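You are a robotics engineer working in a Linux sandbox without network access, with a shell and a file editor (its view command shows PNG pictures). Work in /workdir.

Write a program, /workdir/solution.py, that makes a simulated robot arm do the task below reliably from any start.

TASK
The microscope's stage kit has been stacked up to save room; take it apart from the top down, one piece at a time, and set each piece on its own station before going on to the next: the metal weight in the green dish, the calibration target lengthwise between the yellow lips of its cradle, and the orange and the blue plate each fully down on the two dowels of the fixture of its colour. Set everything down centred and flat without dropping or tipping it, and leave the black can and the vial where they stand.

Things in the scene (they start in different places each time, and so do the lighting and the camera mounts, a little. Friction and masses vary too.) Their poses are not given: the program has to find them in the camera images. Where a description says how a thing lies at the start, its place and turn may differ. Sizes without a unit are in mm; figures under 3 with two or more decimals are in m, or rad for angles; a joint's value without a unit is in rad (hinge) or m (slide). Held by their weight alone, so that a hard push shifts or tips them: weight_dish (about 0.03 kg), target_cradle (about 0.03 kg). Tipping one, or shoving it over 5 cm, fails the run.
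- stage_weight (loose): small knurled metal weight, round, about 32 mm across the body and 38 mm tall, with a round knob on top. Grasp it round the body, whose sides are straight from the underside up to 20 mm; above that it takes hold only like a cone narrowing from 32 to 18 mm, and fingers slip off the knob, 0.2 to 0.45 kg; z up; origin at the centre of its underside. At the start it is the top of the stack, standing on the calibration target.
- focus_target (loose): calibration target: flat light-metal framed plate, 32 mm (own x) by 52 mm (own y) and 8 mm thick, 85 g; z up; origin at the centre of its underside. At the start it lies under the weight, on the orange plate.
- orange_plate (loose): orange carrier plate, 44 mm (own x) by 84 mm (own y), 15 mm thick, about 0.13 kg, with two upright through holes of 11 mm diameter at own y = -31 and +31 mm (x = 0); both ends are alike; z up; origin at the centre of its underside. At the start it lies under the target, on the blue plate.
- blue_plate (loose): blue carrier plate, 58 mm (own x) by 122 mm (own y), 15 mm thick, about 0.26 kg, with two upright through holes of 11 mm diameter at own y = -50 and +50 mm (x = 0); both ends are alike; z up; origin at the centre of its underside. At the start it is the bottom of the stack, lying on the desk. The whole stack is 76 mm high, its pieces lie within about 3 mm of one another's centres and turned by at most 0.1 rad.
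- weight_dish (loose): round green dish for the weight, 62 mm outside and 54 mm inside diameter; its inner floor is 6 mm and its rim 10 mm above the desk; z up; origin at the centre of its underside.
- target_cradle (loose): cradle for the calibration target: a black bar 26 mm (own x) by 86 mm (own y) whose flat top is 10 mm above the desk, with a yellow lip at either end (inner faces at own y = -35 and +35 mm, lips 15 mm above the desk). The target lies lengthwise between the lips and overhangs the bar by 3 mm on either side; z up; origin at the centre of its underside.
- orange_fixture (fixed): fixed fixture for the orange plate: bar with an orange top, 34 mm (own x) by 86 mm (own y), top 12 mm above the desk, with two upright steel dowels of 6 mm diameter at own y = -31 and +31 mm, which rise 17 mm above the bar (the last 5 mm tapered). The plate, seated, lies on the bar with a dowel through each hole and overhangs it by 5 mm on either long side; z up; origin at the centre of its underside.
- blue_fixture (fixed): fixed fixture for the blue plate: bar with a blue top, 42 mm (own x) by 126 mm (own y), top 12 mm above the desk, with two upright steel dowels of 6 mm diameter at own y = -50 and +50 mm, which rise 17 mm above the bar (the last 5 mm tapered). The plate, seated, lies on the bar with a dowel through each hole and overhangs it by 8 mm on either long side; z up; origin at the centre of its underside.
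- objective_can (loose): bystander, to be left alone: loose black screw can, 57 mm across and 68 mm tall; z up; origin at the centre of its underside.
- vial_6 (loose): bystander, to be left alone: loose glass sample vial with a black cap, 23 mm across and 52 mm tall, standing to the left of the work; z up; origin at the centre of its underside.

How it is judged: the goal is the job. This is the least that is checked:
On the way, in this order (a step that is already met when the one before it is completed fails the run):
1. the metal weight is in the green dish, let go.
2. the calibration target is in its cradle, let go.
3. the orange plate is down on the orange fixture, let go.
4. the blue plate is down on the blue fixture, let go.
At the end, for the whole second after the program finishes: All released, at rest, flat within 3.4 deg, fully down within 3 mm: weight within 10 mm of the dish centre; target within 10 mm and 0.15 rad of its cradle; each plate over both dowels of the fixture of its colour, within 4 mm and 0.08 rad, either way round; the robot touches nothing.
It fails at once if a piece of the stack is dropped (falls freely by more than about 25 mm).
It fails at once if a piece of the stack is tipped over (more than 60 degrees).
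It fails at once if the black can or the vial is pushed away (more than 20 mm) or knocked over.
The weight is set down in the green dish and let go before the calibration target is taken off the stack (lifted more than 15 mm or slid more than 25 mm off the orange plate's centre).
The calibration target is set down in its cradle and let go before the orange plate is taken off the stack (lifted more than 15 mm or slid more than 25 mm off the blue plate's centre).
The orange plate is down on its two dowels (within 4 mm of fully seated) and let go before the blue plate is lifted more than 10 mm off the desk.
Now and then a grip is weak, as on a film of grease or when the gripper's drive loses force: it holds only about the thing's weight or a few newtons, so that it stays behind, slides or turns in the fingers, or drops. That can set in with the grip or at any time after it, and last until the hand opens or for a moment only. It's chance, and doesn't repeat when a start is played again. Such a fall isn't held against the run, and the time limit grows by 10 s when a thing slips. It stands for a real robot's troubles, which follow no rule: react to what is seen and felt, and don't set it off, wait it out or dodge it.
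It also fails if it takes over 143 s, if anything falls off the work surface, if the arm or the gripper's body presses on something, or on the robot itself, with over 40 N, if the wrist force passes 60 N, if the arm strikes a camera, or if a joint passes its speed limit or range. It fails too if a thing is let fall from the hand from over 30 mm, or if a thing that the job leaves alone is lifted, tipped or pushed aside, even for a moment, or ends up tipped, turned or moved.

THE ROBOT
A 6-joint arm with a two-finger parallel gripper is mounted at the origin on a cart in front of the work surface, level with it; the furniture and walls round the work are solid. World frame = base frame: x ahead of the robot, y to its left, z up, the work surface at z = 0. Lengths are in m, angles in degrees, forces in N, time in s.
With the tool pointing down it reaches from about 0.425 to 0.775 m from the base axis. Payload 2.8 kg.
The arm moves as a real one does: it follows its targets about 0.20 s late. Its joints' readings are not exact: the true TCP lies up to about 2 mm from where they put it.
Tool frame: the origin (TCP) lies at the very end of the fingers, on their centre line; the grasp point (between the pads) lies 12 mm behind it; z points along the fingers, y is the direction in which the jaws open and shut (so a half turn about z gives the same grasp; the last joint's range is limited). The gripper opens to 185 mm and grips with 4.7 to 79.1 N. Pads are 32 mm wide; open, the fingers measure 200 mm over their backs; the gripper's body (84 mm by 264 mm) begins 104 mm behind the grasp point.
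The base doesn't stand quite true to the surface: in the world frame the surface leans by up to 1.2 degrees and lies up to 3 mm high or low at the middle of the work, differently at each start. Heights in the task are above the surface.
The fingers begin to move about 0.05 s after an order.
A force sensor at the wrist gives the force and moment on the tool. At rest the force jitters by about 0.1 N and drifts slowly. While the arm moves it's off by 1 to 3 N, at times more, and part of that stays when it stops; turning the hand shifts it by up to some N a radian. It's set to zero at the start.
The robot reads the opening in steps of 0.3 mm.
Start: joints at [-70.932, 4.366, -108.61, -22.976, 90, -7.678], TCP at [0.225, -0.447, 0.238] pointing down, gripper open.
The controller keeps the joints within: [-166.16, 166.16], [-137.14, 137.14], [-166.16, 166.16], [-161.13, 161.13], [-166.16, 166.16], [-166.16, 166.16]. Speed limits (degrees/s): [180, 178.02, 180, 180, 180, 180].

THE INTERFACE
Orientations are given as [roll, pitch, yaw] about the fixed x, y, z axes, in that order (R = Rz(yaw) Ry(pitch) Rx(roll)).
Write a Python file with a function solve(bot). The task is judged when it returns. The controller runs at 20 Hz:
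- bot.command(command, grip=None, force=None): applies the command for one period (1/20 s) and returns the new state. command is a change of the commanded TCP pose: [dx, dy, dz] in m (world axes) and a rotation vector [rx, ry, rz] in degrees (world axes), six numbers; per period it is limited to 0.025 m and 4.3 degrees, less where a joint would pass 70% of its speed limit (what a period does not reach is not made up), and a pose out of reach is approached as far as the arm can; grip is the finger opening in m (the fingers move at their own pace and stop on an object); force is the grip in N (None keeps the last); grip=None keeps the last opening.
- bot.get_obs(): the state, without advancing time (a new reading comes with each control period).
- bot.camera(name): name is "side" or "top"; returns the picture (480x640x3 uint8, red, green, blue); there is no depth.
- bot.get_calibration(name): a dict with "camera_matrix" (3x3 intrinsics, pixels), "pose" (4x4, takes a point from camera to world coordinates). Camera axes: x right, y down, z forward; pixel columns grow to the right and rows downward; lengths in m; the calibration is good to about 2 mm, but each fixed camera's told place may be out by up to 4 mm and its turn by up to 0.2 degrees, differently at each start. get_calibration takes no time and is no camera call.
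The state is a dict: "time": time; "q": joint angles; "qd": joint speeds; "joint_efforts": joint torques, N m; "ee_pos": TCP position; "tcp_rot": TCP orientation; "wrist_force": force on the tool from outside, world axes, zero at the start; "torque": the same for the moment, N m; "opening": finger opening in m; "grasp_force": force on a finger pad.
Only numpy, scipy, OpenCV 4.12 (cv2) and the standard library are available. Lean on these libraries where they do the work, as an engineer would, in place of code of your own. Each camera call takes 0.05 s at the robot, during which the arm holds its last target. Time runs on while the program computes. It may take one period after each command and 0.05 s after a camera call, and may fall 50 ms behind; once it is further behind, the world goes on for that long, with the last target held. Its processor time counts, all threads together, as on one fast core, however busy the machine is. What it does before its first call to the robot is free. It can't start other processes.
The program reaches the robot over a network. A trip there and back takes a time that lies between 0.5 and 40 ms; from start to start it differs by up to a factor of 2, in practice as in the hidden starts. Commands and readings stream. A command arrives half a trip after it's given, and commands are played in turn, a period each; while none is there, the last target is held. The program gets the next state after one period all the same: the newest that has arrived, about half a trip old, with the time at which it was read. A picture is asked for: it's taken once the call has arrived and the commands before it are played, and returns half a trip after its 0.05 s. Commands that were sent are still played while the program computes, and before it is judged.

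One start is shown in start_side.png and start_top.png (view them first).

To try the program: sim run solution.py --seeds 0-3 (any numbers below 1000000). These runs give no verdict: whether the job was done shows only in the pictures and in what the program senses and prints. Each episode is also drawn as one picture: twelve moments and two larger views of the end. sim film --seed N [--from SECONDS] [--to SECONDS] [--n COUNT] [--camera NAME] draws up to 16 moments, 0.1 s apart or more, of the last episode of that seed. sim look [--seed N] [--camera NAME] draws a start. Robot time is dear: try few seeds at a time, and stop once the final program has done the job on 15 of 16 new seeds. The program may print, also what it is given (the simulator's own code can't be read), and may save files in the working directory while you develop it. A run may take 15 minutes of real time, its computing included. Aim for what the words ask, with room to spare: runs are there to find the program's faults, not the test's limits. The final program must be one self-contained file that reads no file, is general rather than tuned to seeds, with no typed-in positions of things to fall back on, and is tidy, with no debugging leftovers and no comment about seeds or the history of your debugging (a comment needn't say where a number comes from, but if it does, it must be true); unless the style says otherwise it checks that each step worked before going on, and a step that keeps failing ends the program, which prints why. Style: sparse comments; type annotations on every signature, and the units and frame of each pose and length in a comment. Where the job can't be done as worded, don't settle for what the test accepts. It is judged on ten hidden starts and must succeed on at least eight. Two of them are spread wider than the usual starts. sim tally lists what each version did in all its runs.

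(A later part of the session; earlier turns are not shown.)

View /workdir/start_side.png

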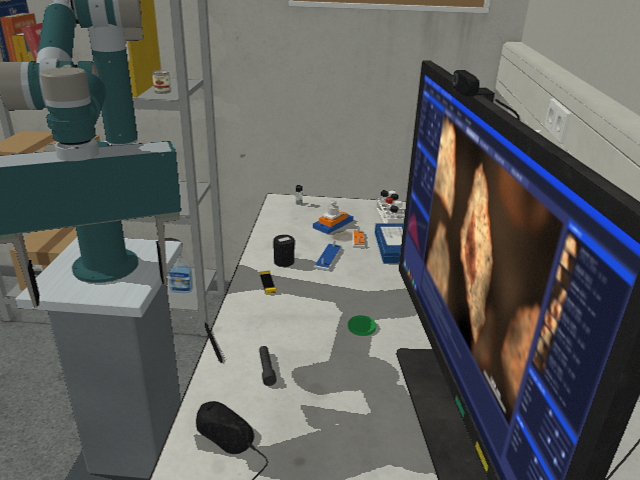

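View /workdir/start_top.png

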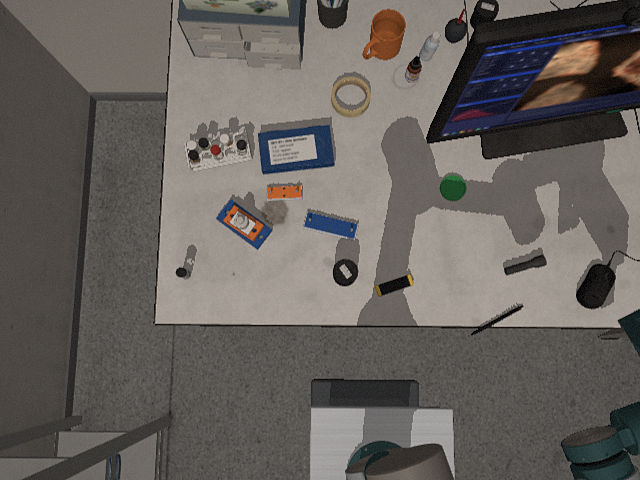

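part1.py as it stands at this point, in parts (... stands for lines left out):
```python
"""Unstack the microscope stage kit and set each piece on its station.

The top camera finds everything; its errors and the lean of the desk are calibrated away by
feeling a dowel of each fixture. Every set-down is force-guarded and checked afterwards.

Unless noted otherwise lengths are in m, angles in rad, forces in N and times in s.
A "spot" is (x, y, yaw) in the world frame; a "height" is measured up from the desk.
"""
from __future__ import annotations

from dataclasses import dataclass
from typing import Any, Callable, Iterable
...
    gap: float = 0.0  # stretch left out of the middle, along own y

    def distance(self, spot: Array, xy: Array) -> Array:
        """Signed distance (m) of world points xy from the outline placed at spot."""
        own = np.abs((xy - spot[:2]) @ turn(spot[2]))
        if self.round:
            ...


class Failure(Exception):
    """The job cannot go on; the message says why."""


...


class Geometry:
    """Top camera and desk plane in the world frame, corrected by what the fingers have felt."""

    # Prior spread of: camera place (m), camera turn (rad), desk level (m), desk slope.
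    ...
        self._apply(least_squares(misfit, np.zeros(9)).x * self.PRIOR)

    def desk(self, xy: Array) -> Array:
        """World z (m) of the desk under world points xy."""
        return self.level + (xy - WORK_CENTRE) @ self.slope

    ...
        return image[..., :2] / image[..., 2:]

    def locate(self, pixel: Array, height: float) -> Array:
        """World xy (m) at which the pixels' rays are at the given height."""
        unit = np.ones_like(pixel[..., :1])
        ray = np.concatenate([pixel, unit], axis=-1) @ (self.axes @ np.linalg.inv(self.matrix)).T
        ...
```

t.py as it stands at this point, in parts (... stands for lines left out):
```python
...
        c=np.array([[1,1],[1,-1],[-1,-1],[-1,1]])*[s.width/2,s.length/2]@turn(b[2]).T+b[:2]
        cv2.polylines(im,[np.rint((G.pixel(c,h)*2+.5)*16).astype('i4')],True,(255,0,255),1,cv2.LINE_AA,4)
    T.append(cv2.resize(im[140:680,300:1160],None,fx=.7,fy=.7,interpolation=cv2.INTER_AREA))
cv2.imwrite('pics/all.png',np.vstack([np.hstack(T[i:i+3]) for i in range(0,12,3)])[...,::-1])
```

```bash
cd /workdir; cat > solution.py <<'E'
"""Unstack the microscope stage kit and set each piece on its station.

The top camera finds everything. Its errors and the lean of the desk are calibrated away by
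feeling a dowel of each fixture. Set-downs are guarded by force and checked afterwards.

Lengths are in m, angles in rad, forces in N and times in s throughout.
A "spot" is (x, y, yaw) of a thing or of the TCP in the world frame.
A "pose" is (x, y, z, yaw) of the downward-pointing TCP in the world frame.
A "height" is measured up from the desk, whereas "z" is the world coordinate.
"""
from __future__ import annotations

from dataclasses import dataclass
from itertools import product
from typing import Any

import cv2
import numpy as np
from scipy import ndimage
from scipy.optimize import least_squares
from scipy.spatial.transform import Rotation

Array = np.ndarray


@dataclass(frozen=True)
class Shape:
    """Upright prism centred on its own frame; sizes in m."""

    name: str
    width: float  # along own x
    length: float  # along own y
    tall: float
    round: bool = False
    gap: float = 0.0  # stretch left out of the middle, along own y

    def distance(self, spot: Array, xy: Array) -> Array:
        """Signed distance (m) of world points xy from the outline placed at spot."""
        own = np.abs((xy - spot[:2]) @ turn(spot[2]))
        if self.round:
            return np.hypot(own[..., 0], own[..., 1]) - self.width / 2
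        box = np.maximum(own[..., 0] - self.width / 2, own[..., 1] - self.length / 2)
        return np.maximum(box, self.gap / 2 - own[..., 1]) if self.gap else box


WEIGHT = Shape("weight", 0.032, 0.032, 0.038, round=True)
TARGET = Shape("target", 0.032, 0.052, 0.008)
ORANGE = Shape("orange plate", 0.044, 0.084, 0.015)
BLUE = Shape("blue plate", 0.058, 0.122, 0.015)
DISH = Shape("dish", 0.062, 0.062, 0.010, round=True)
CRADLE = Shape("cradle", 0.026, 0.086, 0.015)
ORANGE_FIXTURE = Shape("orange fixture", 0.034, 0.086, 0.029)
BLUE_FIXTURE = Shape("blue fixture", 0.042, 0.126, 0.029)

# Heights and sizes, m.
BAR_TOP = 0.012
DOWEL_DIAMETER = 0.006
DOWEL_STRAIGHT = 0.012
DOWEL_Y = {ORANGE_FIXTURE: 0.031, BLUE_FIXTURE: 0.050}  # in the fixture's own frame
CLUTTER_TALL = 0.070  # assumed of everything that is not part of the kit

# How each station shows: colour, outline of that colour, and the heights it spans (m).
MARKINGS = {
    ORANGE_FIXTURE: ("orange", Shape("orange top", 0.030, 0.082, 0.0), BAR_TOP, BAR_TOP),
    BLUE_FIXTURE: ("blue", Shape("blue top", 0.038, 0.122, 0.0), BAR_TOP, BAR_TOP),
    DISH: ("green", DISH, 0.0, DISH.tall),
    CRADLE: ("yellow", Shape("lips", 0.026, 0.086, 0.0, gap=0.070), 0.010, CRADLE.tall),
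}


@dataclass(frozen=True)
class Step:
    piece: Shape
    station: Shape
    seat: float  # height of the piece's underside on its station, m
    tip: float  # fingertips above the piece's underside, m
    hold: float  # length of side that the pads then cover, m
    max_offset: float  # accepted distance from the station's centre, m
    max_turn: float  # accepted turn against the station, rad


STEPS = (
    Step(WEIGHT, DISH, 0.006, 0.0070, 0.0130, 0.007, np.inf),
    Step(TARGET, CRADLE, 0.010, 0.0022, 0.0058, 0.006, 0.10),
    Step(ORANGE, ORANGE_FIXTURE, BAR_TOP, 0.0030, 0.0120, 0.004, 0.08),
    Step(BLUE, BLUE_FIXTURE, BAR_TOP, 0.0030, 0.0120, 0.004, 0.08),
)
ATTEMPTS = 5

# The robot; sizes in m, in the tool frame.
PERIOD = 0.05
REACH = (0.425, 0.775)  # from the base axis
WRIST_RANGE = np.radians(158)
PAD_WIDTH = 0.032
FINGER_THICKNESS = 0.008
BODY_SIZE = (0.084, 0.264)
BODY_START = 0.116  # behind the TCP
GRIP_FORCE = 55.0
FEEL_FORCE = 6.0
FINGER_GAP = 0.008  # between each open finger and the piece
TRAVEL_HEIGHT = 0.105
CARRY_CLEARANCE = 0.016
MONITOR_CLEARANCE = 0.015
PINCH_OPENING = 0.036

# Plan-view grid over the arm's reach and its surroundings; world frame, m.
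CELL = 0.002
GRID_ORIGIN = np.array([0.20, -0.60])
GRID = GRID_ORIGIN + CELL * np.stack(np.mgrid[:370, :620], axis=-1)
WORK_AREA = GRID[60:290, 150:580]
WORK_CENTRE = WORK_AREA.mean(axis=(0, 1))


class Failure(Exception):
    """The job cannot go on; the message says why."""


class Slip(Exception):
    """The piece in the hand has left the grip."""


def turn(yaw: float) -> Array:
    return np.array([[np.cos(yaw), -np.sin(yaw)], [np.sin(yaw), np.cos(yaw)]])


def half_turns(angle: float) -> float:
    """The angle modulo half a turn, in [-pi/2, pi/2)."""
    return (angle + np.pi / 2) % np.pi - np.pi / 2


def ramp(value: Array, low: float, high: float) -> Array:
    return np.clip((value - low) / (high - low), 0, 1).astype(np.float32)


def patch(width: float, length: float, spacing: float = 0.012) -> Array:
    """Points (m) that fill a rectangle centred on the origin."""
    axes = [np.linspace(-size / 2, size / 2, int(size / spacing) + 2) for size in (width, length)]
    return np.stack(np.meshgrid(*axes), axis=-1).reshape(-1, 2)


def under(layer: Array, spots: Array, points: Array) -> Array:
    """Values of a grid layer under tool-frame points (m), for each of the TCP spots."""
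    cos, sin = np.cos(spots[..., 2:]), np.sin(spots[..., 2:])
    x = spots[..., :1] + cos * points[:, 0] - sin * points[:, 1]
    y = spots[..., 1:2] + sin * points[:, 0] + cos * points[:, 1]
    rows = np.rint((x - GRID_ORIGIN[0]) / CELL).astype(int).clip(0, layer.shape[0] - 1)
    columns = np.rint((y - GRID_ORIGIN[1]) / CELL).astype(int).clip(0, layer.shape[1] - 1)
    return layer[rows, columns]


class Geometry:
    """Top camera and desk plane in the world frame, corrected by what the fingers have felt."""

    # Prior spread of camera place (m), camera turn (rad), desk level (m) and desk slope.
    PRIOR = np.array([0.003] * 3 + [0.002] * 3 + [0.0025, 0.012, 0.012])

    def __init__(self, calibration: dict[str, Any]) -> None:
        self.matrix = np.asarray(calibration["camera_matrix"], float)
        self.told_pose = np.asarray(calibration["pose"], float)
        self.levels: list[tuple[Array, float]] = []  # world xy, and z of the desk there
        # Pixel of a dowel's foot, a world direction, and the dowel's felt coordinate along it.
        self.pinches: list[tuple[Array, Array, float]] = []
        self.refit()

    def _apply(self, error: Array) -> None:
        self.eye = self.told_pose[:3, 3] + error[:3]
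        self.axes = Rotation.from_rotvec(error[3:6]).as_matrix() @ self.told_pose[:3, :3]
        self.level, self.slope = error[6], error[7:]

    def refit(self) -> None:
        def misfit(scaled: Array) -> Array:
            self._apply(scaled * self.PRIOR)
            levels = [self.desk(xy) - z for xy, z in self.levels]
            pinches = [self.locate(pixel, BAR_TOP) @ way - felt for pixel, way, felt in self.pinches]
            return np.concatenate([scaled, np.array(levels + pinches) / 0.0005])

        fit = least_squares(misfit, np.zeros(9))
        self._apply(fit.x * self.PRIOR)
        self.plane_covariance = (np.linalg.inv(fit.jac.T @ fit.jac) * np.outer(self.PRIOR, self.PRIOR))[6:, 6:]

    def desk(self, xy: Array) -> Array:
        """z (m) of the desk under world points xy."""
        return self.level + (xy - WORK_CENTRE) @ self.slope

    def doubt(self, xy: Array) -> float:
        """How far (m) the desk's z at xy may be out."""
        lever = np.array([1.0, *(xy - WORK_CENTRE)])
        return 0.001 + 2 * float(np.sqrt(lever @ self.plane_covariance @ lever))

    def pixel(self, xy: Array, height: float) -> Array:
        points = np.concatenate([xy, (self.desk(xy) + height)[..., None]], axis=-1)
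        image = (points - self.eye) @ (self.axes @ self.matrix.T)
        return image[..., :2] / image[..., 2:]

    def locate(self, pixel: Array, height: float) -> Array:
        """World xy (m) at which the pixels' rays are at the given height."""
        unit = np.ones_like(pixel[..., :1])
        ray = np.concatenate([pixel, unit], axis=-1) @ (self.axes @ np.linalg.inv(self.matrix)).T
        reach = (self.desk(self.eye[:2]) + height - self.eye[2]) / (ray[..., 2] - ray[..., :2] @ self.slope)
        return self.eye[:2] + reach[..., None] * ray[..., :2]

    def plan_view(self, image: Array, height: float, xy: Array) -> Array:
        pixel = self.pixel(xy, height).astype(np.float32)
        return cv2.remap(image.astype(np.float32), pixel, None, cv2.INTER_LINEAR)

    def outline(self, shape: Shape, spot: Array, height: float, margin: float, size: tuple[int, ...]) -> Array:
        """Pixel mask of a shape's bounding rectangle at a height, grown by a margin (m)."""
        corners = patch(shape.width + 2 * margin, shape.length + 2 * margin, 1.0) @ turn(spot[2]).T + spot[:2]
        hull = cv2.convexHull(np.rint(self.pixel(corners, height)).astype(np.int32))
        return cv2.fillConvexPoly(np.zeros(size[:2], np.uint8), hull, 1) > 0


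class Picture:
    """A top view split into the colours of the kit, each 0 on the bare desk and about 1 when full."""

    def __init__(self, frames: list[Array], geometry: Geometry) -> None:
        self.geometry = geometry
        image = np.mean(frames, axis=0, dtype=np.float32)
        desk = geometry.plan_view(image, 0.0, WORK_AREA[30:180:4, 50:370:4]).reshape(-1, 3)
        lit = desk[desk.sum(axis=1) >= np.median(desk.sum(axis=1))]
        self.rgb = image / np.median(lit, axis=0)
        r, g, b = cv2.split(self.rgb)
        brightest, dimmest = np.maximum(np.maximum(r, g), b), np.minimum(np.minimum(r, g), b)
        redness = r - g - 0.3 * (r - b)
        self.chroma = brightest - dimmest
        self.colours = {
            "blue": (b - r) / 0.4 * ramp(r, 0.95, 0.8) * ramp(g - b, 0.05, -0.02),
            "orange": (r - b) / 0.55 * ramp(redness, -0.06, 0.0),
            "yellow": (g - b) / 0.45 * ramp(redness, 0.06, 0.0) * ramp(g - r, 0.2, 0.1),
            "green": (g - np.maximum(r, b)) / 0.28,
            "grey": ramp(self.chroma / (brightest + 0.01), 0.45, 0.28) * ramp(brightest, 0.35, 0.5),
            "dark": ramp(brightest, 0.5, 0.4),
        }

    def search(self, colour: Array, shape: Shape, height: float, near: Array | None = None,
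               radius: float = 0.0) -> tuple[Array, float]:
        """Spot at which the outline best matches a patch of colour, and that match (up to 1)."""
        if near is None:
            area = WORK_AREA
            allowed = np.linalg.norm(area, axis=-1) < REACH[1] + 0.03
        else:
            count = int((radius + shape.length / 2 + 0.02) / CELL)
            area = near[:2] + CELL * np.stack(np.mgrid[-count:count + 1, -count:count + 1], axis=-1)
            allowed = np.linalg.norm(area - near[:2], axis=-1) <= radius
        view = self.geometry.plan_view(ramp(colour, 0.2, 0.55), height, area)
        half = int((np.hypot(shape.width, shape.length) / 2 + 0.01) / CELL)
        window = CELL * np.stack(np.mgrid[-half:half + 1, -half:half + 1], axis=-1)
        best, best_score = np.zeros(3), -np.inf
        for yaw in [0.0] if shape.round else np.linspace(-np.pi / 2, np.pi / 2, 24, endpoint=False):
            distance = shape.distance(np.array([0, 0, yaw]), window)
            inside, ring = distance <= 0, (distance > 0.002) & (distance < 0.008)
            score = cv2.filter2D(view, -1, inside / inside.sum() - ring / ring.sum())
            cell = np.unravel_index(np.argmax(np.where(allowed, score, -np.inf)), score.shape)
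            if score[cell] > best_score:
                best, best_score = np.array([*area[cell], yaw]), float(score[cell])
        return best, best_score

    def refine(self, colour: Array, shape: Shape, spot: Array, bottom: float, top: float) -> Array:
        """Sub-pixel spot, by fitting a rendering of the prism's top and sides between two heights."""
        colour = colour.clip(0) / np.maximum(cv2.dilate(colour, np.ones((7, 7), np.uint8)), 0.45)
        pixels = np.rint(self.geometry.pixel(spot[:2], top)) + np.mgrid[-40:41, -40:41].reshape(2, -1).T
        pixels = pixels[((pixels >= 0) & (pixels < colour.shape[::-1])).all(axis=1)]
        middle = self.geometry.locate(pixels, (bottom + top) / 2)

        def misfit(guess: Array, slices: Array, seen: Array, blur: float) -> Array:
            cover = 0.5 - 0.5 * np.tanh((shape.distance(guess, slices) - guess[3]) / blur)
            faces = np.stack([cover[0], cover.max(axis=0) - cover[0], np.ones(len(seen))], axis=1)
            image = faces @ np.linalg.lstsq(faces, seen, rcond=1e-4)[0]
            return np.append(image - seen, 0.1 * (guess[2] - spot[2]))

        guess = np.append(spot, 0.0)  # the last entry grows the outline, m
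        for band, blur in ((0.008, 0.0024), (0.005, 0.0012)):
            edge = pixels[np.abs(shape.distance(guess, middle) - guess[3]) < band]
            seen = colour[edge[:, 1].astype(int), edge[:, 0].astype(int)]
            slices = np.stack([self.geometry.locate(edge, height) for height in np.linspace(top, bottom, 3)])
            guess = least_squares(misfit, guess, args=(slices, seen, blur), x_scale=[0.001, 0.001, 0.03, 0.001],
                                  loss="soft_l1", f_scale=0.2, max_nfev=15, ftol=1e-4).x
        return guess[:3] if np.linalg.norm(guess[:2] - spot[:2]) < 0.008 else spot

    def plates(self) -> Array:
        """Pixel mask of everything orange or blue, with what stands on it filled in."""
        coloured = np.maximum(self.colours["blue"], self.colours["orange"]) > 0.35
        closed = cv2.morphologyEx(coloured.astype(np.uint8), cv2.MORPH_CLOSE, np.ones((3, 3), np.uint8))
        outlines, _ = cv2.findContours(closed, cv2.RETR_EXTERNAL, cv2.CHAIN_APPROX_SIMPLE)
        for outline in outlines:
            cv2.fillConvexPoly(closed, cv2.convexHull(outline), 1)
        return closed.astype(np.float32)

    def solid(self) -> Array:
        """Pixel mask of everything dark or coloured."""
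        mask = (self.colours["dark"] > 0.5) | (self.chroma > 0.25)
        return ndimage.binary_opening(mask, iterations=2)

    def monitor(self) -> Array:
        """Pixel mask of the monitor's screen and bezel, without its low foot."""
        labels, count = ndimage.label(self.solid())
        blue = ndimage.binary_opening(self.colours["blue"] > 0.2)
        areas = np.bincount(labels.ravel(), minlength=count + 1)
        blue_areas = np.bincount(labels[blue], minlength=count + 1)
        blue_areas[0] = 0
        blob = labels == np.argmax(np.minimum(areas, 10 * blue_areas))
        screen = np.zeros(blob.shape, np.uint8)
        cv2.fillConvexPoly(screen, cv2.convexHull(cv2.findNonZero((blob & blue).astype(np.uint8))), 1)
        return (screen > 0) | (blob & (cv2.dilate(screen, np.ones((13, 27), np.uint8)) > 0))


class Scene:
    """Where everything is, and where the hand may go."""

    BODY = patch(*BODY_SIZE, 0.03)

    def __init__(self, first: Picture) -> None:
        self.first = first
        self.geometry = first.geometry
        self.spots: dict[Shape, Array] = {}
        self.bases: dict[Shape, float] = dict.fromkeys(MARKINGS, 0.0)  # heights of the undersides, m
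        height = 0.0
        for step in reversed(STEPS):
            self.bases[step.piece] = height
            height += step.piece.tall
        for station, (colour, marking, _, top) in MARKINGS.items():
            self.spots[station], match = first.search(first.colours[colour], marking, top)
            if match < 0.45:
                raise Failure(f"the {station.name} is not in sight")
        self.plates = first.plates()
        for fixture in DOWEL_Y:
            self.plates[self._mask(fixture, BAR_TOP, 0.003)] = 0
        orange = first.colours["orange"] * self.plates
        near, _ = first.search(orange, ORANGE, self.bases[TARGET])
        self.spots[BLUE], match = first.search(self.plates, BLUE, BLUE.tall / 2, near, 0.03)
        if match < 0.6:
            raise Failure("the stack is not in sight")
        self.monitor_mask, self.clutter_mask = first.monitor(), first.solid()
        self.survey()
        for shape in self.spots:
            for height in (self.bases[shape], self.bases[shape] + min(shape.tall, 0.015)):
                self.clutter_mask &= ~self._mask(shape, height, 0.007)
        self.map_obstacles()

    def _mask(self, shape: Shape, height: float, margin: float) -> Array:
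        return self.geometry.outline(shape, self.spots[shape], height, margin, self.first.rgb.shape)

    def survey(self) -> None:
        """Measures the untouched scene with the geometry as it is known by now."""
        for station, (colour, marking, bottom, top) in MARKINGS.items():
            self.spots[station] = self.first.refine(self.first.colours[colour], marking, self.spots[station],
                                                    bottom, top)
        stack = self.first.refine(self.plates, BLUE, self.spots[BLUE], 0.0, BLUE.tall)
        self.spots.update({step.piece: stack.copy() for step in STEPS})

    def map_obstacles(self) -> None:
        """Grid layers of the distance (m) to the monitor and to the bystanders and other clutter."""
        def distance(mask: Array, height: float) -> Array:
            free = self.geometry.plan_view(mask, height, GRID) < 0.5
            return CELL * cv2.distanceTransform(free.astype(np.uint8), cv2.DIST_L2, 5)

        self.to_monitor = distance(self.monitor_mask, BODY_START)
        self.to_clutter = distance(ndimage.binary_fill_holes(self.clutter_mask), 0.045)

    def find_station(self, station: Shape, picture: Picture) -> None:
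        colour, marking, bottom, top = MARKINGS[station]
        spot, match = picture.search(picture.colours[colour], marking, top, self.spots[station], 0.04)
        if match > 0.4:
            self.spots[station] = picture.refine(picture.colours[colour], marking, spot, bottom, top)

    def find_piece(self, piece: Shape, picture: Picture, before: Picture) -> Array:
        """Spot of a piece near where it was left; `before` shows the scene ere it was first touched."""
        near, bottom = self.spots[piece], self.bases[piece]
        top = bottom + min(piece.tall, 0.022)
        change = picture.rgb[..., 2] - before.rgb[..., 2]
        if piece is WEIGHT:
            colour = picture.colours["grey"] * np.maximum(ramp(change, 0.02, 0.08), 0.4 * ramp(change, -0.04, -0.1))
            colour[self._mask(TARGET, self.bases[TARGET] + TARGET.tall, 0.006)] = 0
        elif piece is TARGET:
            on_stack = self._mask(ORANGE, self.bases[ORANGE] + ORANGE.tall, 0.0)
            colour = picture.colours["grey"] * np.maximum(ramp(change, 0.02, 0.08), on_stack)
        else:
            colour = picture.colours["orange" if piece is ORANGE else "blue"]
        spot, match = picture.search(colour, piece, (bottom + top) / 2, near, 0.09)
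        if match > 0.35:
            return spot if piece is WEIGHT else picture.refine(colour, piece, spot, bottom, top)
        if piece is WEIGHT and TARGET.distance(self.spots[TARGET], near[:2]) < 0.01:
            return near  # metal on metal does not show; the fingers confirm it
        raise Failure(f"the {piece.name} is not in sight")

    def heights(self, margin: float, *ignored: Shape) -> Array:
        """Grid layer of the height (m) of whatever stands within a margin (m) of each cell."""
        layer = np.where(self.to_clutter < 2 * margin, CLUTTER_TALL, 0.0)
        for shape, spot in self.spots.items():
            if shape not in ignored:
                row, column = ((spot[:2] - GRID_ORIGIN) / CELL).astype(int)
                near = np.s_[max(row - 50, 0):row + 50, max(column - 50, 0):column + 50]
                top = (shape.distance(spot, GRID[near]) < margin) * (self.bases[shape] + shape.tall)
                layer[near] = np.maximum(layer[near], top)
        return layer

    def body_room(self, spots: Array) -> Array:
        """Distance (m) between the gripper's body and the monitor, for each of the TCP spots."""
        return under(self.to_monitor, spots, self.BODY).min(axis=-1)

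    def free_spot(self, piece: Shape) -> Array:
        """A nearby bare place on the desk at which the piece can be gripped either way."""
        bare = (self.heights(0.004, piece) == 0) & (self.to_monitor > np.hypot(*BODY_SIZE) / 2 + MONITOR_CLEARANCE)
        room = CELL * cv2.distanceTransform((self.heights(0.004, piece) == 0).astype(np.uint8), cv2.DIST_L2, 5)
        radius = np.linalg.norm(GRID, axis=-1)
        allowed = bare & (self.outside(GRID) == 0) & (radius > REACH[0] + 0.01) & (radius < REACH[1] - 0.03)
        merit = np.minimum(room, piece.length / 2 + 0.03) - 0.03 * np.linalg.norm(GRID - self.spots[piece][:2], axis=-1)
        cell = np.unravel_index(np.argmax(np.where(allowed, merit, -np.inf)), merit.shape)
        if not allowed[cell] or room[cell] < piece.length / 2:
            raise Failure(f"there is no room to put the {piece.name} aside")
        return np.array([*GRID[cell], self.spots[piece][2]])

    def outside(self, xy: Array) -> Array:
        """How far (m) world points lie outside the stretch of desk that the kit stands on."""
        centres = np.array([spot[:2] for spot in self.spots.values()])
        return np.linalg.norm(xy - xy.clip(centres.min(axis=0) - 0.02, centres.max(axis=0) + 0.02), axis=-1)

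    def route(self, start: Array, goal: Array, load: Array | None = None, heights: Array | None = None) -> Array:
        """TCP spots from start to goal that keep off the monitor and, given the tool-frame
        points of a load, over bare desk as far as that can be done."""
        s = np.linspace(0, 1, 33)
        chord = goal[:2] - start[:2]
        aside = turn(np.pi / 2) @ chord / max(np.linalg.norm(chord), 0.05)
        radii = np.linalg.norm([start[:2], goal[:2]], axis=1)
        paths = []
        for bow, swerve in product(np.linspace(-0.18, 0.18, 13), (0.0, -0.05, 0.05)):
            xy = start[:2] + np.outer(s, chord) + np.outer(bow * np.sin(np.pi * s) + swerve * np.sin(2 * np.pi * s), aside)
            radius = np.linalg.norm(xy, axis=1, keepdims=True)
            xy *= radius.clip(min(REACH[0] + 0.01, *radii), max(REACH[1] - 0.02, *radii)) / radius
            for first, last in ((0.0, 1.0), (0.0, 0.55), (0.45, 1.0), (0.3, 0.7)):
                paths.append(np.column_stack([xy, start[2] + (goal[2] - start[2]) * ramp(s, first, last)]))
        paths = np.array(paths)
        steps = np.diff(paths, axis=1)
        room = self.body_room(paths)
        cost = np.maximum(np.linalg.norm(steps[..., :2], axis=-1), 0.25 * np.abs(steps[..., 2])).sum(axis=1)
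        cost += 100 * (MONITOR_CLEARANCE + 0.01 - room).clip(0).mean(axis=1) + 100 * (room.min(axis=1) < 0.004)
        if load is not None:
            below = under(heights, paths, load).max(axis=-1)
            cost += (0.5 * (below > 0) + 5 * (below >= CLUTTER_TALL) + 30 * self.outside(paths[..., :2])).mean(axis=1)
        best = np.argmin(cost)
        if room[best].min() < 0.002:
            raise Failure("there is no way past the monitor")
        return paths[best]


class Arm:
    """Smooth and guarded motion of the downward-pointing hand."""

    def __init__(self, bot: Any) -> None:
        self.bot = bot
        self.state = bot.get_obs()
        self.pose = np.array([*self.state["ee_pos"], np.radians(self.state["tcp_rot"][2])])  # as commanded
        self.rotation = Rotation.from_euler("xyz", self.state["tcp_rot"], degrees=True)
        self.lean = Rotation.identity()  # from the vertical to the desk's normal
        self.home = self.pose.copy()
        self.wrist_zero = np.radians(self.state["q"][5]) - np.arctan2(self.pose[1], self.pose[0]) + self.pose[3]
        self.opening = float(self.state["opening"])  # as commanded, m
        self.force = FEEL_FORCE
        self.held_width: float | None = None

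    @property
    def tcp(self) -> Array:
        return np.asarray(self.state["ee_pos"], float)

    @property
    def load(self) -> Array:
        return np.asarray(self.state["wrist_force"], float)

    @property
    def spot(self) -> Array:
        return self.pose[[0, 1, 3]]

    def wrist(self, spots: Array) -> Array:
        """Angle (rad) of the last joint with the TCP at the spots."""
        return self.wrist_zero + np.arctan2(spots[..., 1], spots[..., 0]) - spots[..., 2]

    def step(self, pose: Array) -> None:
        rotation = self.lean * Rotation.from_euler("xyz", [np.pi, 0, pose[3]])
        change = [*(pose[:3] - self.pose[:3]), *(rotation * self.rotation.inv()).as_rotvec(degrees=True)]
        self.state = self.bot.command(change, self.opening, self.force)
        self.pose, self.rotation = pose.copy(), rotation
        if self.held_width is not None and abs(self.state["opening"] - self.held_width) > 0.002:
            self.held_width = None
            raise Slip

    def wait(self, seconds: float) -> None:
        for _ in range(round(seconds / PERIOD)):
            self.step(self.pose)

    def follow(self, poses: Array, speed: float, guard: float = 25.0) -> bool:
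        """Runs through the poses at a speed (m/s); backs off and returns False on meeting a force (N)."""
        path = np.vstack([self.pose, poses])
        steps = np.diff(path, axis=0)
        times = np.append(0, np.cumsum(np.max([
            np.linalg.norm(steps[:, :3], axis=1) / speed,
            np.abs(steps[:, 3]) / 1.3,
            np.abs(np.diff(self.wrist(path[:, [0, 1, 3]]))) / 1.9,
            np.full(len(steps), 1e-6)], axis=0)))
        ticks = np.linspace(0, times[-1], int(np.ceil(times[-1] / PERIOD)) + 1)
        even = np.column_stack([np.interp(ticks, times, column) for column in path.T])
        window = 7 if speed > 0.15 else 3
        padded = np.pad(even, ((window // 2, window // 2), (0, 0)), mode="edge")
        rest = self.load
        for pose in ndimage.uniform_filter1d(padded, window, axis=0, mode="nearest")[1:]:
            self.step(pose)
            if np.linalg.norm(self.load - rest) > guard:
                self.stop()
                return False
        return True

    def stop(self) -> None:
        """Takes the target, which runs ahead of the arm, back to where the arm is."""
        goal = np.append(self.tcp + [0, 0, 0.0005], self.pose[3])
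        for pose in np.linspace(self.pose, goal, int(np.linalg.norm(goal - self.pose) / 0.024) + 2)[1:]:
            self.step(pose)

    def move(self, poses: Array, speed: float) -> None:
        if not self.follow(poses, speed):
            raise Failure("the hand met an obstacle")

    def to_z(self, z: float, speed: float) -> None:
        self.move(np.array([*self.pose[:2], z, self.pose[3]]), speed)

    def settle(self, tolerance: float = 0.001) -> None:
        """Waits until the TCP is within a tolerance (m) of its target, making up any lost motion."""
        for _ in range(2):
            for _ in range(16):
                self.step(self.pose)
                error = np.linalg.norm(self.tcp - self.pose[:3])
                if error < tolerance and np.abs(self.state["qd"]).max() < 3:
                    return
            if error < 0.004:
                return
            goal = self.pose
            self.pose = np.append(self.tcp, goal[3])
            self.rotation = Rotation.from_euler("xyz", self.state["tcp_rot"], degrees=True)
            self.move(goal, 0.05)
        raise Failure("the arm does not reach its target")

    def touch(self, lowest: float, threshold: float = 3.0, speed: float = 0.010) -> float | None:
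        """Descends until the tool is pushed up; the TCP's z (m) there, or None on passing z = lowest."""
        rest = self.load[2]
        while self.pose[2] > lowest - 0.25 * speed:
            self.step(self.pose - [0, 0, speed * PERIOD, 0])
            if self.load[2] - rest > threshold:
                z = float(self.tcp[2])
                self.step(np.array([*self.pose[:2], z + 0.0007, self.pose[3]]))
                return z
        return None

    def open(self, opening: float) -> None:
        self.held_width, self.opening = None, opening
        for _ in range(24):
            self.step(self.pose)
            if abs(self.state["opening"] - opening) < 0.0015:
                break

    def close(self, force: float) -> float:
        """Closes gently, then grips with a force (N); the opening (m) at which the fingers stop."""
        self.force = FEEL_FORCE
        while self.opening > 0 and self.state["opening"] < self.opening + 0.014:
            self.opening = max(self.opening - 0.004, 0.0)
            self.step(self.pose)
        self.opening, self.force = 0.0, force
        self.wait(0.3)
        return float(self.state["opening"])


@dataclass(frozen=True)
class Grasp:
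    pick_yaw: float  # of the TCP in the world frame, rad
    place_yaw: float
    span: float  # of the piece between the pads, m
    breadth: float  # of the piece along the pads, m


class Job:
    def __init__(self, bot: Any) -> None:
        self.bot = bot
        self.arm = Arm(bot)
        self.geometry = Geometry(bot.get_calibration("top"))
        self.picture = self.photograph()
        self.scene = Scene(self.picture)

    def report(self, message: str) -> None:
        print(f"{self.arm.state['time']:6.1f} s  {message}")

    def photograph(self) -> Picture:
        return Picture([self.bot.camera("top") for _ in range(3)], self.geometry)

    def z(self, spot: Array, height: float) -> float:
        return float(self.geometry.desk(spot[:2])) + height

    def rise(self) -> None:
        arm = self.arm
        if arm.pose[2] < self.z(arm.pose, TRAVEL_HEIGHT) - 0.002:
            arm.to_z(self.z(arm.pose, TRAVEL_HEIGHT), 0.25)

    def travel(self, goal: Array, opening: float, z: float | None = None) -> None:
        """Takes the empty hand over everything to a spot, arriving with an opening (m)."""
        arm = self.arm
        self.rise()
        path = self.scene.route(arm.spot, goal)
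        zs = np.linspace(arm.pose[2], self.z(goal, TRAVEL_HEIGHT) if z is None else z, len(path))
        arm.opening = opening
        arm.move(np.insert(path, 2, zs, axis=1), 0.45)

    def look(self) -> None:
        """Takes a new picture from the start pose, so that the arm's shadow is always the same."""
        self.travel(self.arm.home[[0, 1, 3]], self.arm.opening, self.arm.home[2])
        self.arm.wait(0.25)
        self.picture = self.photograph()

    def hand_cost(self, spot: Array, span: float, tip_height: float, heights: Array) -> float:
        """How badly the hand, open round a span (m), fits at a spot; 10 or more if it does not."""
        reach = span / 2 + FINGER_GAP + FINGER_THICKNESS
        finger = patch(PAD_WIDTH, FINGER_GAP + FINGER_THICKNESS, 0.006) + [0, (span / 2 + reach) / 2]
        fingers = np.vstack([finger, -finger])
        room = float(self.scene.body_room(spot))
        clutter = float(under(self.scene.to_clutter, spot, fingers).min())
        cost = 10.0 * (room < 0.006) + 200 * max(MONITOR_CLEARANCE - room, 0)
        cost += 10.0 * (clutter < 0.002) + 100 * max(0.012 - clutter, 0)
        cost += 4.0 * (under(heights, spot, fingers).max() > tip_height)
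        return cost + 100.0 * (abs(self.arm.wrist(spot)) > WRIST_RANGE)

    def feel_top(self, spot: Array, expected: float, above: float, below: float) -> float:
        """z (m) of what is under the fingertips, sought from above to below an expected height."""
        z, doubt = self.z(spot, expected), self.geometry.doubt(spot[:2])
        self.arm.to_z(z + above + doubt + 0.002, 0.2)
        self.arm.settle(0.002)
        felt = self.arm.touch(z - below - doubt - 0.003, speed=0.008)
        if felt is None:
            raise Failure("the fingers feel nothing where the camera saw something")
        return felt

    def feel_fixture(self, fixture: Shape) -> None:
        """Touches the bar and pinches a dowel from two directions, to calibrate the geometry."""
        arm, scene = self.arm, self.scene
        centre = scene.spots[fixture]
        heights = scene.heights(0.004, fixture)
        options = []
        for end, twist in product((-1, 1), (-1.2, 1.2, -0.8, 0.8, 0.0)):
            dowel = centre[:2] + turn(centre[2]) @ [0, end * DOWEL_Y[fixture]]
            yaws = half_turns(centre[2]) + np.linspace(0, twist, 4)
            cost = max(self.hand_cost(np.append(dowel, yaw), PINCH_OPENING, BAR_TOP, heights) for yaw in yaws)
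            cost += 1.2 - abs(twist) + 0.05 * (twist > 0) + 100 * max(REACH[0] - np.linalg.norm(dowel), 0)
            options.append((cost, dowel, list(dict.fromkeys((yaws[0], yaws[-1])))))
        cost, dowel, yaws = min(options, key=lambda option: option[0])
        if cost >= 10:
            self.report(f"the {fixture.name} is too hemmed in to be felt")
            return
        pixel = self.geometry.pixel(dowel, BAR_TOP)
        self.travel(np.append(dowel, yaws[0]), PINCH_OPENING)
        arm.to_z(self.z(dowel, fixture.tall + self.geometry.doubt(dowel)), 0.25)
        bar = self.feel_top(dowel, BAR_TOP, 0.0, 0.0)
        inward = (centre[:2] - dowel) / DOWEL_Y[fixture]
        self.geometry.levels.append((dowel + inward * PINCH_OPENING / 2, bar - BAR_TOP))
        arm.to_z(bar + 0.004, 0.05)
        for yaw in yaws:
            arm.move(np.array([*arm.pose[:3], yaw]), 0.1)
            arm.settle(0.002)
            way = turn(yaw)[:, 1]
            rest = arm.load[:2] @ way
            slack = arm.close(FEEL_FORCE) - DOWEL_DIAMETER
            if slack < -0.002:
                raise Failure(f"no dowel between the fingers at the {fixture.name}")
            # The dowel stops one finger first, which drags the hand towards it.
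            felt = arm.tcp[:2] @ way + np.sign(arm.load[:2] @ way - rest) * max(slack, 0) / 2
            self.geometry.pinches.append((pixel, way, felt))
            arm.open(PINCH_OPENING)
        self.rise()
        self.geometry.refit()
        scene.survey()
        scene.map_obstacles()
        self.report(f"felt the {fixture.name}")

    def choose_grasp(self, step: Step, goal: Array, goal_height: float) -> Grasp | None:
        """The grasp that fits best both where the piece lies and at the goal, if there is one."""
        piece, spot = step.piece, self.scene.spots[step.piece]
        at_pick, at_place = self.scene.heights(0.003, piece), self.scene.heights(0.003, piece, step.station)
        if piece.round:
            ways = [(piece.width, piece.width, 0.0, np.arange(-9, 9) * np.pi / 12)]
        else:
            turns = np.pi * np.arange(-2, 2)
            ways = [(piece.width, piece.length, 0.0, turns + np.pi / 2), (piece.length, piece.width, 1.5, turns)]
        best, best_cost = None, np.inf
        for span, breadth, dislike, turns in ways:
            picks, places = (half_turns(end[2]) + turns for end in (spot, goal))
            pick_costs = [self.hand_cost(np.append(spot[:2], yaw), span, self.scene.bases[piece] + step.tip, at_pick)
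                          for yaw in picks]
            place_costs = [self.hand_cost(np.append(goal[:2], yaw), span, goal_height + step.tip, at_place)
                           for yaw in places]
            for (pick, pick_cost), (place, place_cost) in product(zip(picks, pick_costs), zip(places, place_costs)):
                cost = dislike + pick_cost + place_cost + 0.3 * abs(place - pick)
                cost += 0.1 * (abs(pick - self.arm.pose[3]) + abs(place - self.arm.home[3]))
                if max(pick_cost, place_cost) < 10 and cost < best_cost:
                    best, best_cost = Grasp(pick, place, span, breadth), cost
        return best

    def feel_piece(self, step: Step, on_stack: bool) -> None:
        """Measures how high the piece lies by touching its top with the fingers shut."""
        scene, piece = self.scene, step.piece
        spot = scene.spots[piece]
        grasp = self.choose_grasp(step, spot, scene.bases[piece])
        if grasp is None:
            raise Failure(f"the hand cannot get at the {piece.name}")
        self.travel(np.append(spot[:2], grasp.pick_yaw), 0.0)
        if on_stack:
            top = scene.bases[piece] + piece.tall
            self.geometry.levels.append((spot[:2], self.feel_top(spot, top, 0.0, 0.0) - top))
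            self.geometry.refit()
            scene.survey()
        else:
            footprint = patch(piece.width, piece.length, 0.006)
            support = min(under(scene.heights(0.002, piece), spot, footprint).max(), 0.038)
            felt = self.feel_top(spot, piece.tall, support + 0.002, 0.008)
            scene.bases[piece] = felt - self.z(spot, piece.tall)
        self.arm.to_z(self.arm.pose[2] + 0.006, 0.1)

    def pick(self, step: Step, grasp: Grasp) -> float | None:
        """Grips the piece; its centre's offset (m) from the TCP along tool x, or None on a miss."""
        arm, piece = self.arm, step.piece
        spot, base = self.scene.spots[piece], self.scene.bases[piece]
        opening = grasp.span + 2 * FINGER_GAP
        hand = np.append(spot[:2], grasp.pick_yaw)
        if np.linalg.norm(arm.spot[:2] - spot[:2]) < 0.005 and abs(arm.spot[2] - hand[2]) < 0.3:
            arm.open(opening)
            arm.move(np.insert(hand, 2, arm.pose[2]), 0.1)
        else:
            self.travel(hand, opening)
            arm.to_z(self.z(spot, base + piece.tall + 0.008), 0.25)
        arm.settle(0.002)
        if not arm.follow(np.insert(hand, 2, self.z(spot, base + step.tip)), 0.04 if piece.round else 0.02, guard=6.0):
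            return None
        arm.settle(0.0006)
        width = arm.close(GRIP_FORCE)
        if abs(width - grasp.span) > 0.004:
            arm.open(opening)
            return None
        arm.held_width = width
        self.tip = arm.tcp[2] - self.z(spot, base)
        return float((spot[:2] - arm.tcp[:2]) @ turn(grasp.pick_yaw)[:, 0])

    def carry(self, step: Step, grasp: Grasp, goal: Array) -> None:
        """Carries the piece low over the desk until the TCP is at the goal spot."""
        arm = self.arm
        load = np.vstack([patch(grasp.breadth, grasp.span), patch(PAD_WIDTH, grasp.span + 2 * FINGER_THICKNESS)])
        heights = self.scene.heights(0.008, step.piece)
        path = self.scene.route(arm.spot, goal, load, heights)
        needed = np.maximum(under(heights, path, load).max(axis=1), 0.006) + CARRY_CLEARANCE
        needed[0] = max(needed[0], self.scene.bases[step.piece] + CARRY_CLEARANCE)
        along = np.append(0, np.cumsum(np.linalg.norm(np.diff(path, axis=0) * [1, 1, 0.06], axis=1)))
        profile = (needed - 0.5 * (np.abs(along[:, None] - along) - 0.025).clip(0)).max(axis=1)
        poses = np.insert(path, 2, self.geometry.desk(path[:, :2]) + profile + self.tip, axis=1)
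        arm.move(poses[0], 0.06)
        arm.move(poses, 0.2)

    def set_down(self, step: Step, height: float, on_dowels: bool) -> float | None:
        """Lowers the piece until it is borne; how far (m) above the given height that was,
        -inf if nothing was felt, or None if it will not go over the dowels."""
        arm = self.arm
        z, doubt = self.z(arm.pose, height) + self.tip, self.geometry.doubt(arm.pose[:2])
        # The slow approach starts high enough for a piece that has slid down in the fingers.
        highest = self.z(arm.pose, step.station.tall) + self.tip if on_dowels else z
        arm.to_z(min(arm.pose[2], highest + step.hold + doubt), 0.08)
        centre = arm.pose.copy()
        ring = np.radians([0, 180, 60, 240, 120, 300]) + centre[3]
        for shift in [np.zeros(2), *(0.0035 * np.column_stack([np.cos(ring), np.sin(ring)]))]:
            arm.move(np.array([*(centre[:2] + shift), *arm.pose[2:]]), 0.05)
            arm.settle()
            felt = arm.touch(z - doubt - 0.002, threshold=6.0 if on_dowels else 2.5)
            if felt is None:
                return -np.inf
            if not on_dowels or felt - z < DOWEL_STRAIGHT - 0.001:
                return felt - z
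            self.report(f"the {step.piece.name} stands on a dowel")
            arm.to_z(felt + 0.003, 0.05)
        return None

    def release(self, step: Step, grasp: Grasp) -> None:
        between_lips = step.piece is TARGET and grasp.span > grasp.breadth
        self.arm.force = GRIP_FORCE
        self.arm.open(grasp.span + (0.003 if between_lips else 2 * FINGER_GAP))
        self.arm.wait(0.1)
        self.arm.to_z(self.arm.pose[2] + step.hold + 0.003, 0.06)

    def transfer(self, step: Step, aside: bool) -> bool:
        """Takes the piece to its station, or aside if told to or if one grasp does not suit
        both ends. True if it was felt to come down flush on its station."""
        arm, scene, piece = self.arm, self.scene, step.piece
        goal, height = scene.spots[step.station], step.seat
        grasp = None if aside else self.choose_grasp(step, goal, height)
        if grasp is None:
            aside, goal, height = True, scene.free_spot(piece), 0.0
            grasp = self.choose_grasp(step, goal, height)
            self.report(f"putting the {piece.name} aside to grip it afresh")
        if grasp is None:
            raise Failure(f"the hand cannot get at the {piece.name}")
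        offset = self.pick(step, grasp)
        if offset is None:
            self.report(f"missed the {piece.name}")
            return False
        hand = np.append(goal[:2] - offset * turn(grasp.place_yaw)[:, 0], grasp.place_yaw)
        try:
            self.carry(step, grasp, hand)
            early = self.set_down(step, height, on_dowels=step.station in DOWEL_Y and not aside)
            if early is None:
                self.report(f"the {piece.name} will not go on; putting it aside")
                aside, height = True, 0.0
                scene.spots[piece] = goal
                self.carry(step, grasp, np.append(scene.free_spot(piece)[:2], grasp.place_yaw))
                early = self.set_down(step, height, on_dowels=False)
        except Slip:
            self.report(f"the {piece.name} slipped")
            self.recover(step, grasp)
            return False
        scene.spots[piece], scene.bases[piece] = np.append(arm.tcp[:2], goal[2]), height
        self.release(step, grasp)
        self.report(f"set the {piece.name} down, {1000 * early:+.1f} mm from the expected height")
        return not aside and abs(early) < min(self.geometry.doubt(goal[:2]), 0.004)

    def recover(self, step: Step, grasp: Grasp) -> None:
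        """Stops after a slip, and sets the piece down on the spot if it still hangs in the fingers."""
        arm, scene, piece = self.arm, self.scene, step.piece
        lost = arm.tcp[:2]
        arm.stop()
        arm.wait(0.4)
        if arm.state["opening"] > 0.008:
            arm.touch(self.z(arm.pose, step.tip), speed=0.015)
            arm.open(grasp.span + 2 * FINGER_GAP)
        if np.linalg.norm(lost - scene.spots[piece][:2]) > 0.012:
            scene.spots[piece], scene.bases[piece] = np.append(lost, scene.spots[piece][2]), 0.0

    def on_station(self, step: Step) -> bool:
        spot, station = self.scene.spots[step.piece], self.scene.spots[step.station]
        offset, twist = np.linalg.norm(spot[:2] - station[:2]), abs(half_turns(spot[2] - station[2]))
        return offset < step.max_offset and twist < step.max_turn

    def lies_flat(self, piece: Shape) -> bool:
        """Whether the piece's felt height is that of the desk or of another piece's top."""
        scene = self.scene
        levels = [0.0] + [scene.bases[other] + other.tall for other in (TARGET, ORANGE, BLUE)
                          if other is not piece and other.distance(scene.spots[other], scene.spots[piece][:2]) < 0]
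        slack = self.geometry.doubt(scene.spots[piece][:2]) + 0.001
        return min(abs(scene.bases[piece] - level) for level in levels) < slack

    def do(self, step: Step) -> None:
        scene, piece = self.scene, step.piece
        before = self.picture
        if piece is WEIGHT:
            self.feel_piece(step, on_stack=True)
            self.arm.lean = Rotation.from_rotvec([self.geometry.slope[1], -self.geometry.slope[0], 0])
        else:
            scene.spots[piece] = scene.find_piece(piece, self.picture, before)
        askew = False
        for _ in range(ATTEMPTS):
            flush = self.transfer(step, askew)
            self.look()
            for station in (DISH, CRADLE):
                scene.find_station(station, self.picture)
            scene.spots[piece] = scene.find_piece(piece, self.picture, before)
            if not (flush and self.on_station(step)):
                self.feel_piece(step, on_stack=False)
                scene.spots[piece] = scene.find_piece(piece, self.picture, before)
                flush = abs(scene.bases[piece] - step.seat) < min(self.geometry.doubt(self.arm.pose[:2]) + 0.001, 0.004)
            if flush and self.on_station(step):
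                offset = np.linalg.norm(scene.spots[piece][:2] - scene.spots[step.station][:2])
                self.report(f"the {piece.name} is on the {step.station.name}, {1000 * offset:.1f} mm off centre")
                return
            askew = not piece.round and not flush and not self.lies_flat(piece)
        raise Failure(f"the {piece.name} is not on the {step.station.name} after {ATTEMPTS} attempts")

    def run(self) -> None:
        stack = self.scene.spots[BLUE][:2]
        for fixture in sorted(DOWEL_Y, key=lambda shape: -np.linalg.norm(self.scene.spots[shape][:2] - stack)):
            self.feel_fixture(fixture)
        for step in STEPS:
            self.do(step)
        self.rise()
        self.arm.wait(0.3)
        self.report("all four pieces are on their stations")


def solve(bot: Any) -> None:
    try:
        Job(bot).run()
    except Failure as failure:
        print(f"Stopped: {failure}.")
E
cat > t.py <<'E'
from solution import *
import pickle,glob,time
np.set_printoptions(precision=4,suppress=True)
T=[]
for i,f in enumerate(sorted(glob.glob('data/p_*'))):
    d=pickle.load(open(f,'rb'));t0=time.process_time()
    G=Geometry(d['top_cal']);P=Picture(d['top'],G);S=Scene(P);t1=time.process_time()
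    print(i,[S.spots[k] for k in (ORANGE_FIXTURE,BLUE_FIXTURE,DISH,CRADLE,BLUE)])
    h=S.heights(.008,ORANGE);t2=time.process_time()
    r=S.route(S.spots[BLUE]+[0,0,0],S.spots[ORANGE_FIXTURE],patch(.044,.084),h)
    print(t1-t0,t2-t1,time.process_time()-t2)
    im=(G.plan_view(P.rgb,0.01,GRID)*160).clip(0,255).astype('u1');im[S.to_monitor==0,0]=200;im[S.to_clutter==0,1]=200
    for s,b in S.spots.items(): im[abs(s.distance(b,GRID))<.001]=(255,0,255)
    for p in r: im[tuple(((p[:2]-GRID_ORIGIN)/CELL).astype(int))]=(255,0,0)
    T.append(im[::-1,::-1][20:330,20:560])
cv2.imwrite('pics/all.png',np.vstack([np.hstack(T[i:i+3]) for i in range(0,12,3)])[...,::-1])
E
OMP_NUM_THREADS=1 python3 t.py
```

View /workdir/pics/all.png

```text
0 [array([ 0.6595, -0.0505,  0.156 ]), array([ 0.6117,  0.1902, -0.3437]), array([0.5705, 0.3658, 0.    ]), array([ 0.4665,  0.4031, -0.3528]), array([ 0.5424, -0.1631,  0.6068])]
0.6301966400000001 0.0026479600000000048 0.012201029999999946
1 [array([ 0.575 , -0.1162, -0.0636]), array([0.4569, 0.134 , 0.3135]), array([ 0.5139,  0.3499, -0.    ]), array([0.5426, 0.2466, 0.0207]), array([0.6494, 0.0463, 0.2092])]
0.58840731 0.002020439999999901 0.009035829999999967
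2 [array([ 0.4362,  0.091 , -0.3134]), array([ 0.4269,  0.2882, -0.288 ]), array([ 0.4252, -0.1269,  0.    ]), array([ 0.5906, -0.0714, -0.2498]), array([ 0.591 ,  0.3226, -0.2248])]
0.59521866 0.0024532900000000524 0.012118669999999998
3 [array([ 0.6263,  0.0917, -0.2373]), array([ 0.4279, -0.085 ,  0.0581]), array([ 0.6004, -0.1513,  0.    ]), array([0.4768, 0.3   , 0.0112]), array([0.507 , 0.0197, 0.1077])]
0.6360693790000003 0.0023681199999998626 0.011260229999999982
4 [array([ 0.4777, -0.0234, -0.2297]), array([ 0.5464,  0.4131, -0.2966]), array([ 0.4672, -0.1814, -0.    ]), array([ 0.3837,  0.2534, -0.0256]), array([ 0.683 , -0.0588, -1.0231])]
0.6596735899999997 0.003037440000000391 0.011073879999999647
5 [array([ 0.6181, -0.152 , -0.3252]), array([ 0.5211,  0.1923, -0.1554]), array([0.6167, 0.0897, 0.    ]), array([ 0.3922,  0.4064, -0.1891]), array([ 0.5202, -0.1376, -0.6432])]
0.6528573799999995 0.002531890000000203 0.010633040000000094
6 [array([ 0.6601,  0.0079, -0.1179]), array([ 0.4085, -0.1232, -0.0856]), array([0.4684, 0.0147, 0.    ]), array([ 0.5656, -0.0802,  0.2474]), array([0.5515, 0.1789, 1.3121])]
0.6567950399999996 0.0019398200000004806 0.009865589999999536
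7 [array([ 0.4605, -0.0686,  0.2259]), array([ 0.5547,  0.422 , -0.193 ]), array([ 0.3977,  0.1948, -0.    ]), array([ 0.5153,  0.1359, -0.1567]), array([ 0.6317,  0.027 , -0.5441])]
0.6736287000000001 0.0032448300000007535 0.010321389999999653
8 [array([ 0.4781,  0.0821, -0.0824]), array([ 0.3922, -0.1797,  0.2008]), array([ 0.4952, -0.1699, -0.    ]), array([ 0.6303,  0.0611, -0.1787]), array([0.4061, 0.2811, 0.5293])]
0.6732605789999999 0.0019462599999995334 0.011659129999999962
9 [array([ 0.5138, -0.1184,  0.2888]), array([0.5908, 0.3465, 0.1933]), array([ 0.4942, -0.0166,  0.    ]), array([ 0.6518, -0.1313, -0.305 ]), array([0.5112, 0.1946, 1.3991])]
0.6152427100000004 0.0023375599999999608 0.010425479999999432
10 [array([0.5728, 0.3947, 0.234 ]), array([ 0.58  , -0.1218, -0.2472]), array([ 0.4254, -0.0509, -0.    ]), array([ 0.4334,  0.3137, -0.1169]), array([0.5156, 0.1964, 0.3377])]
0.5667698000000003 0.002455849999999593 0.00961534000000075
11 [array([ 0.3899, -0.1812, -0.2581]), array([ 0.508 , -0.0151, -0.3296]), array([0.379 , 0.3974, 0.    ]), array([0.5478, 0.3598, 0.0068]), array([0.5797, 0.1652, 0.4605])]
0.6493591499999987 0.0038885900000007467 0.011744730000000203
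```

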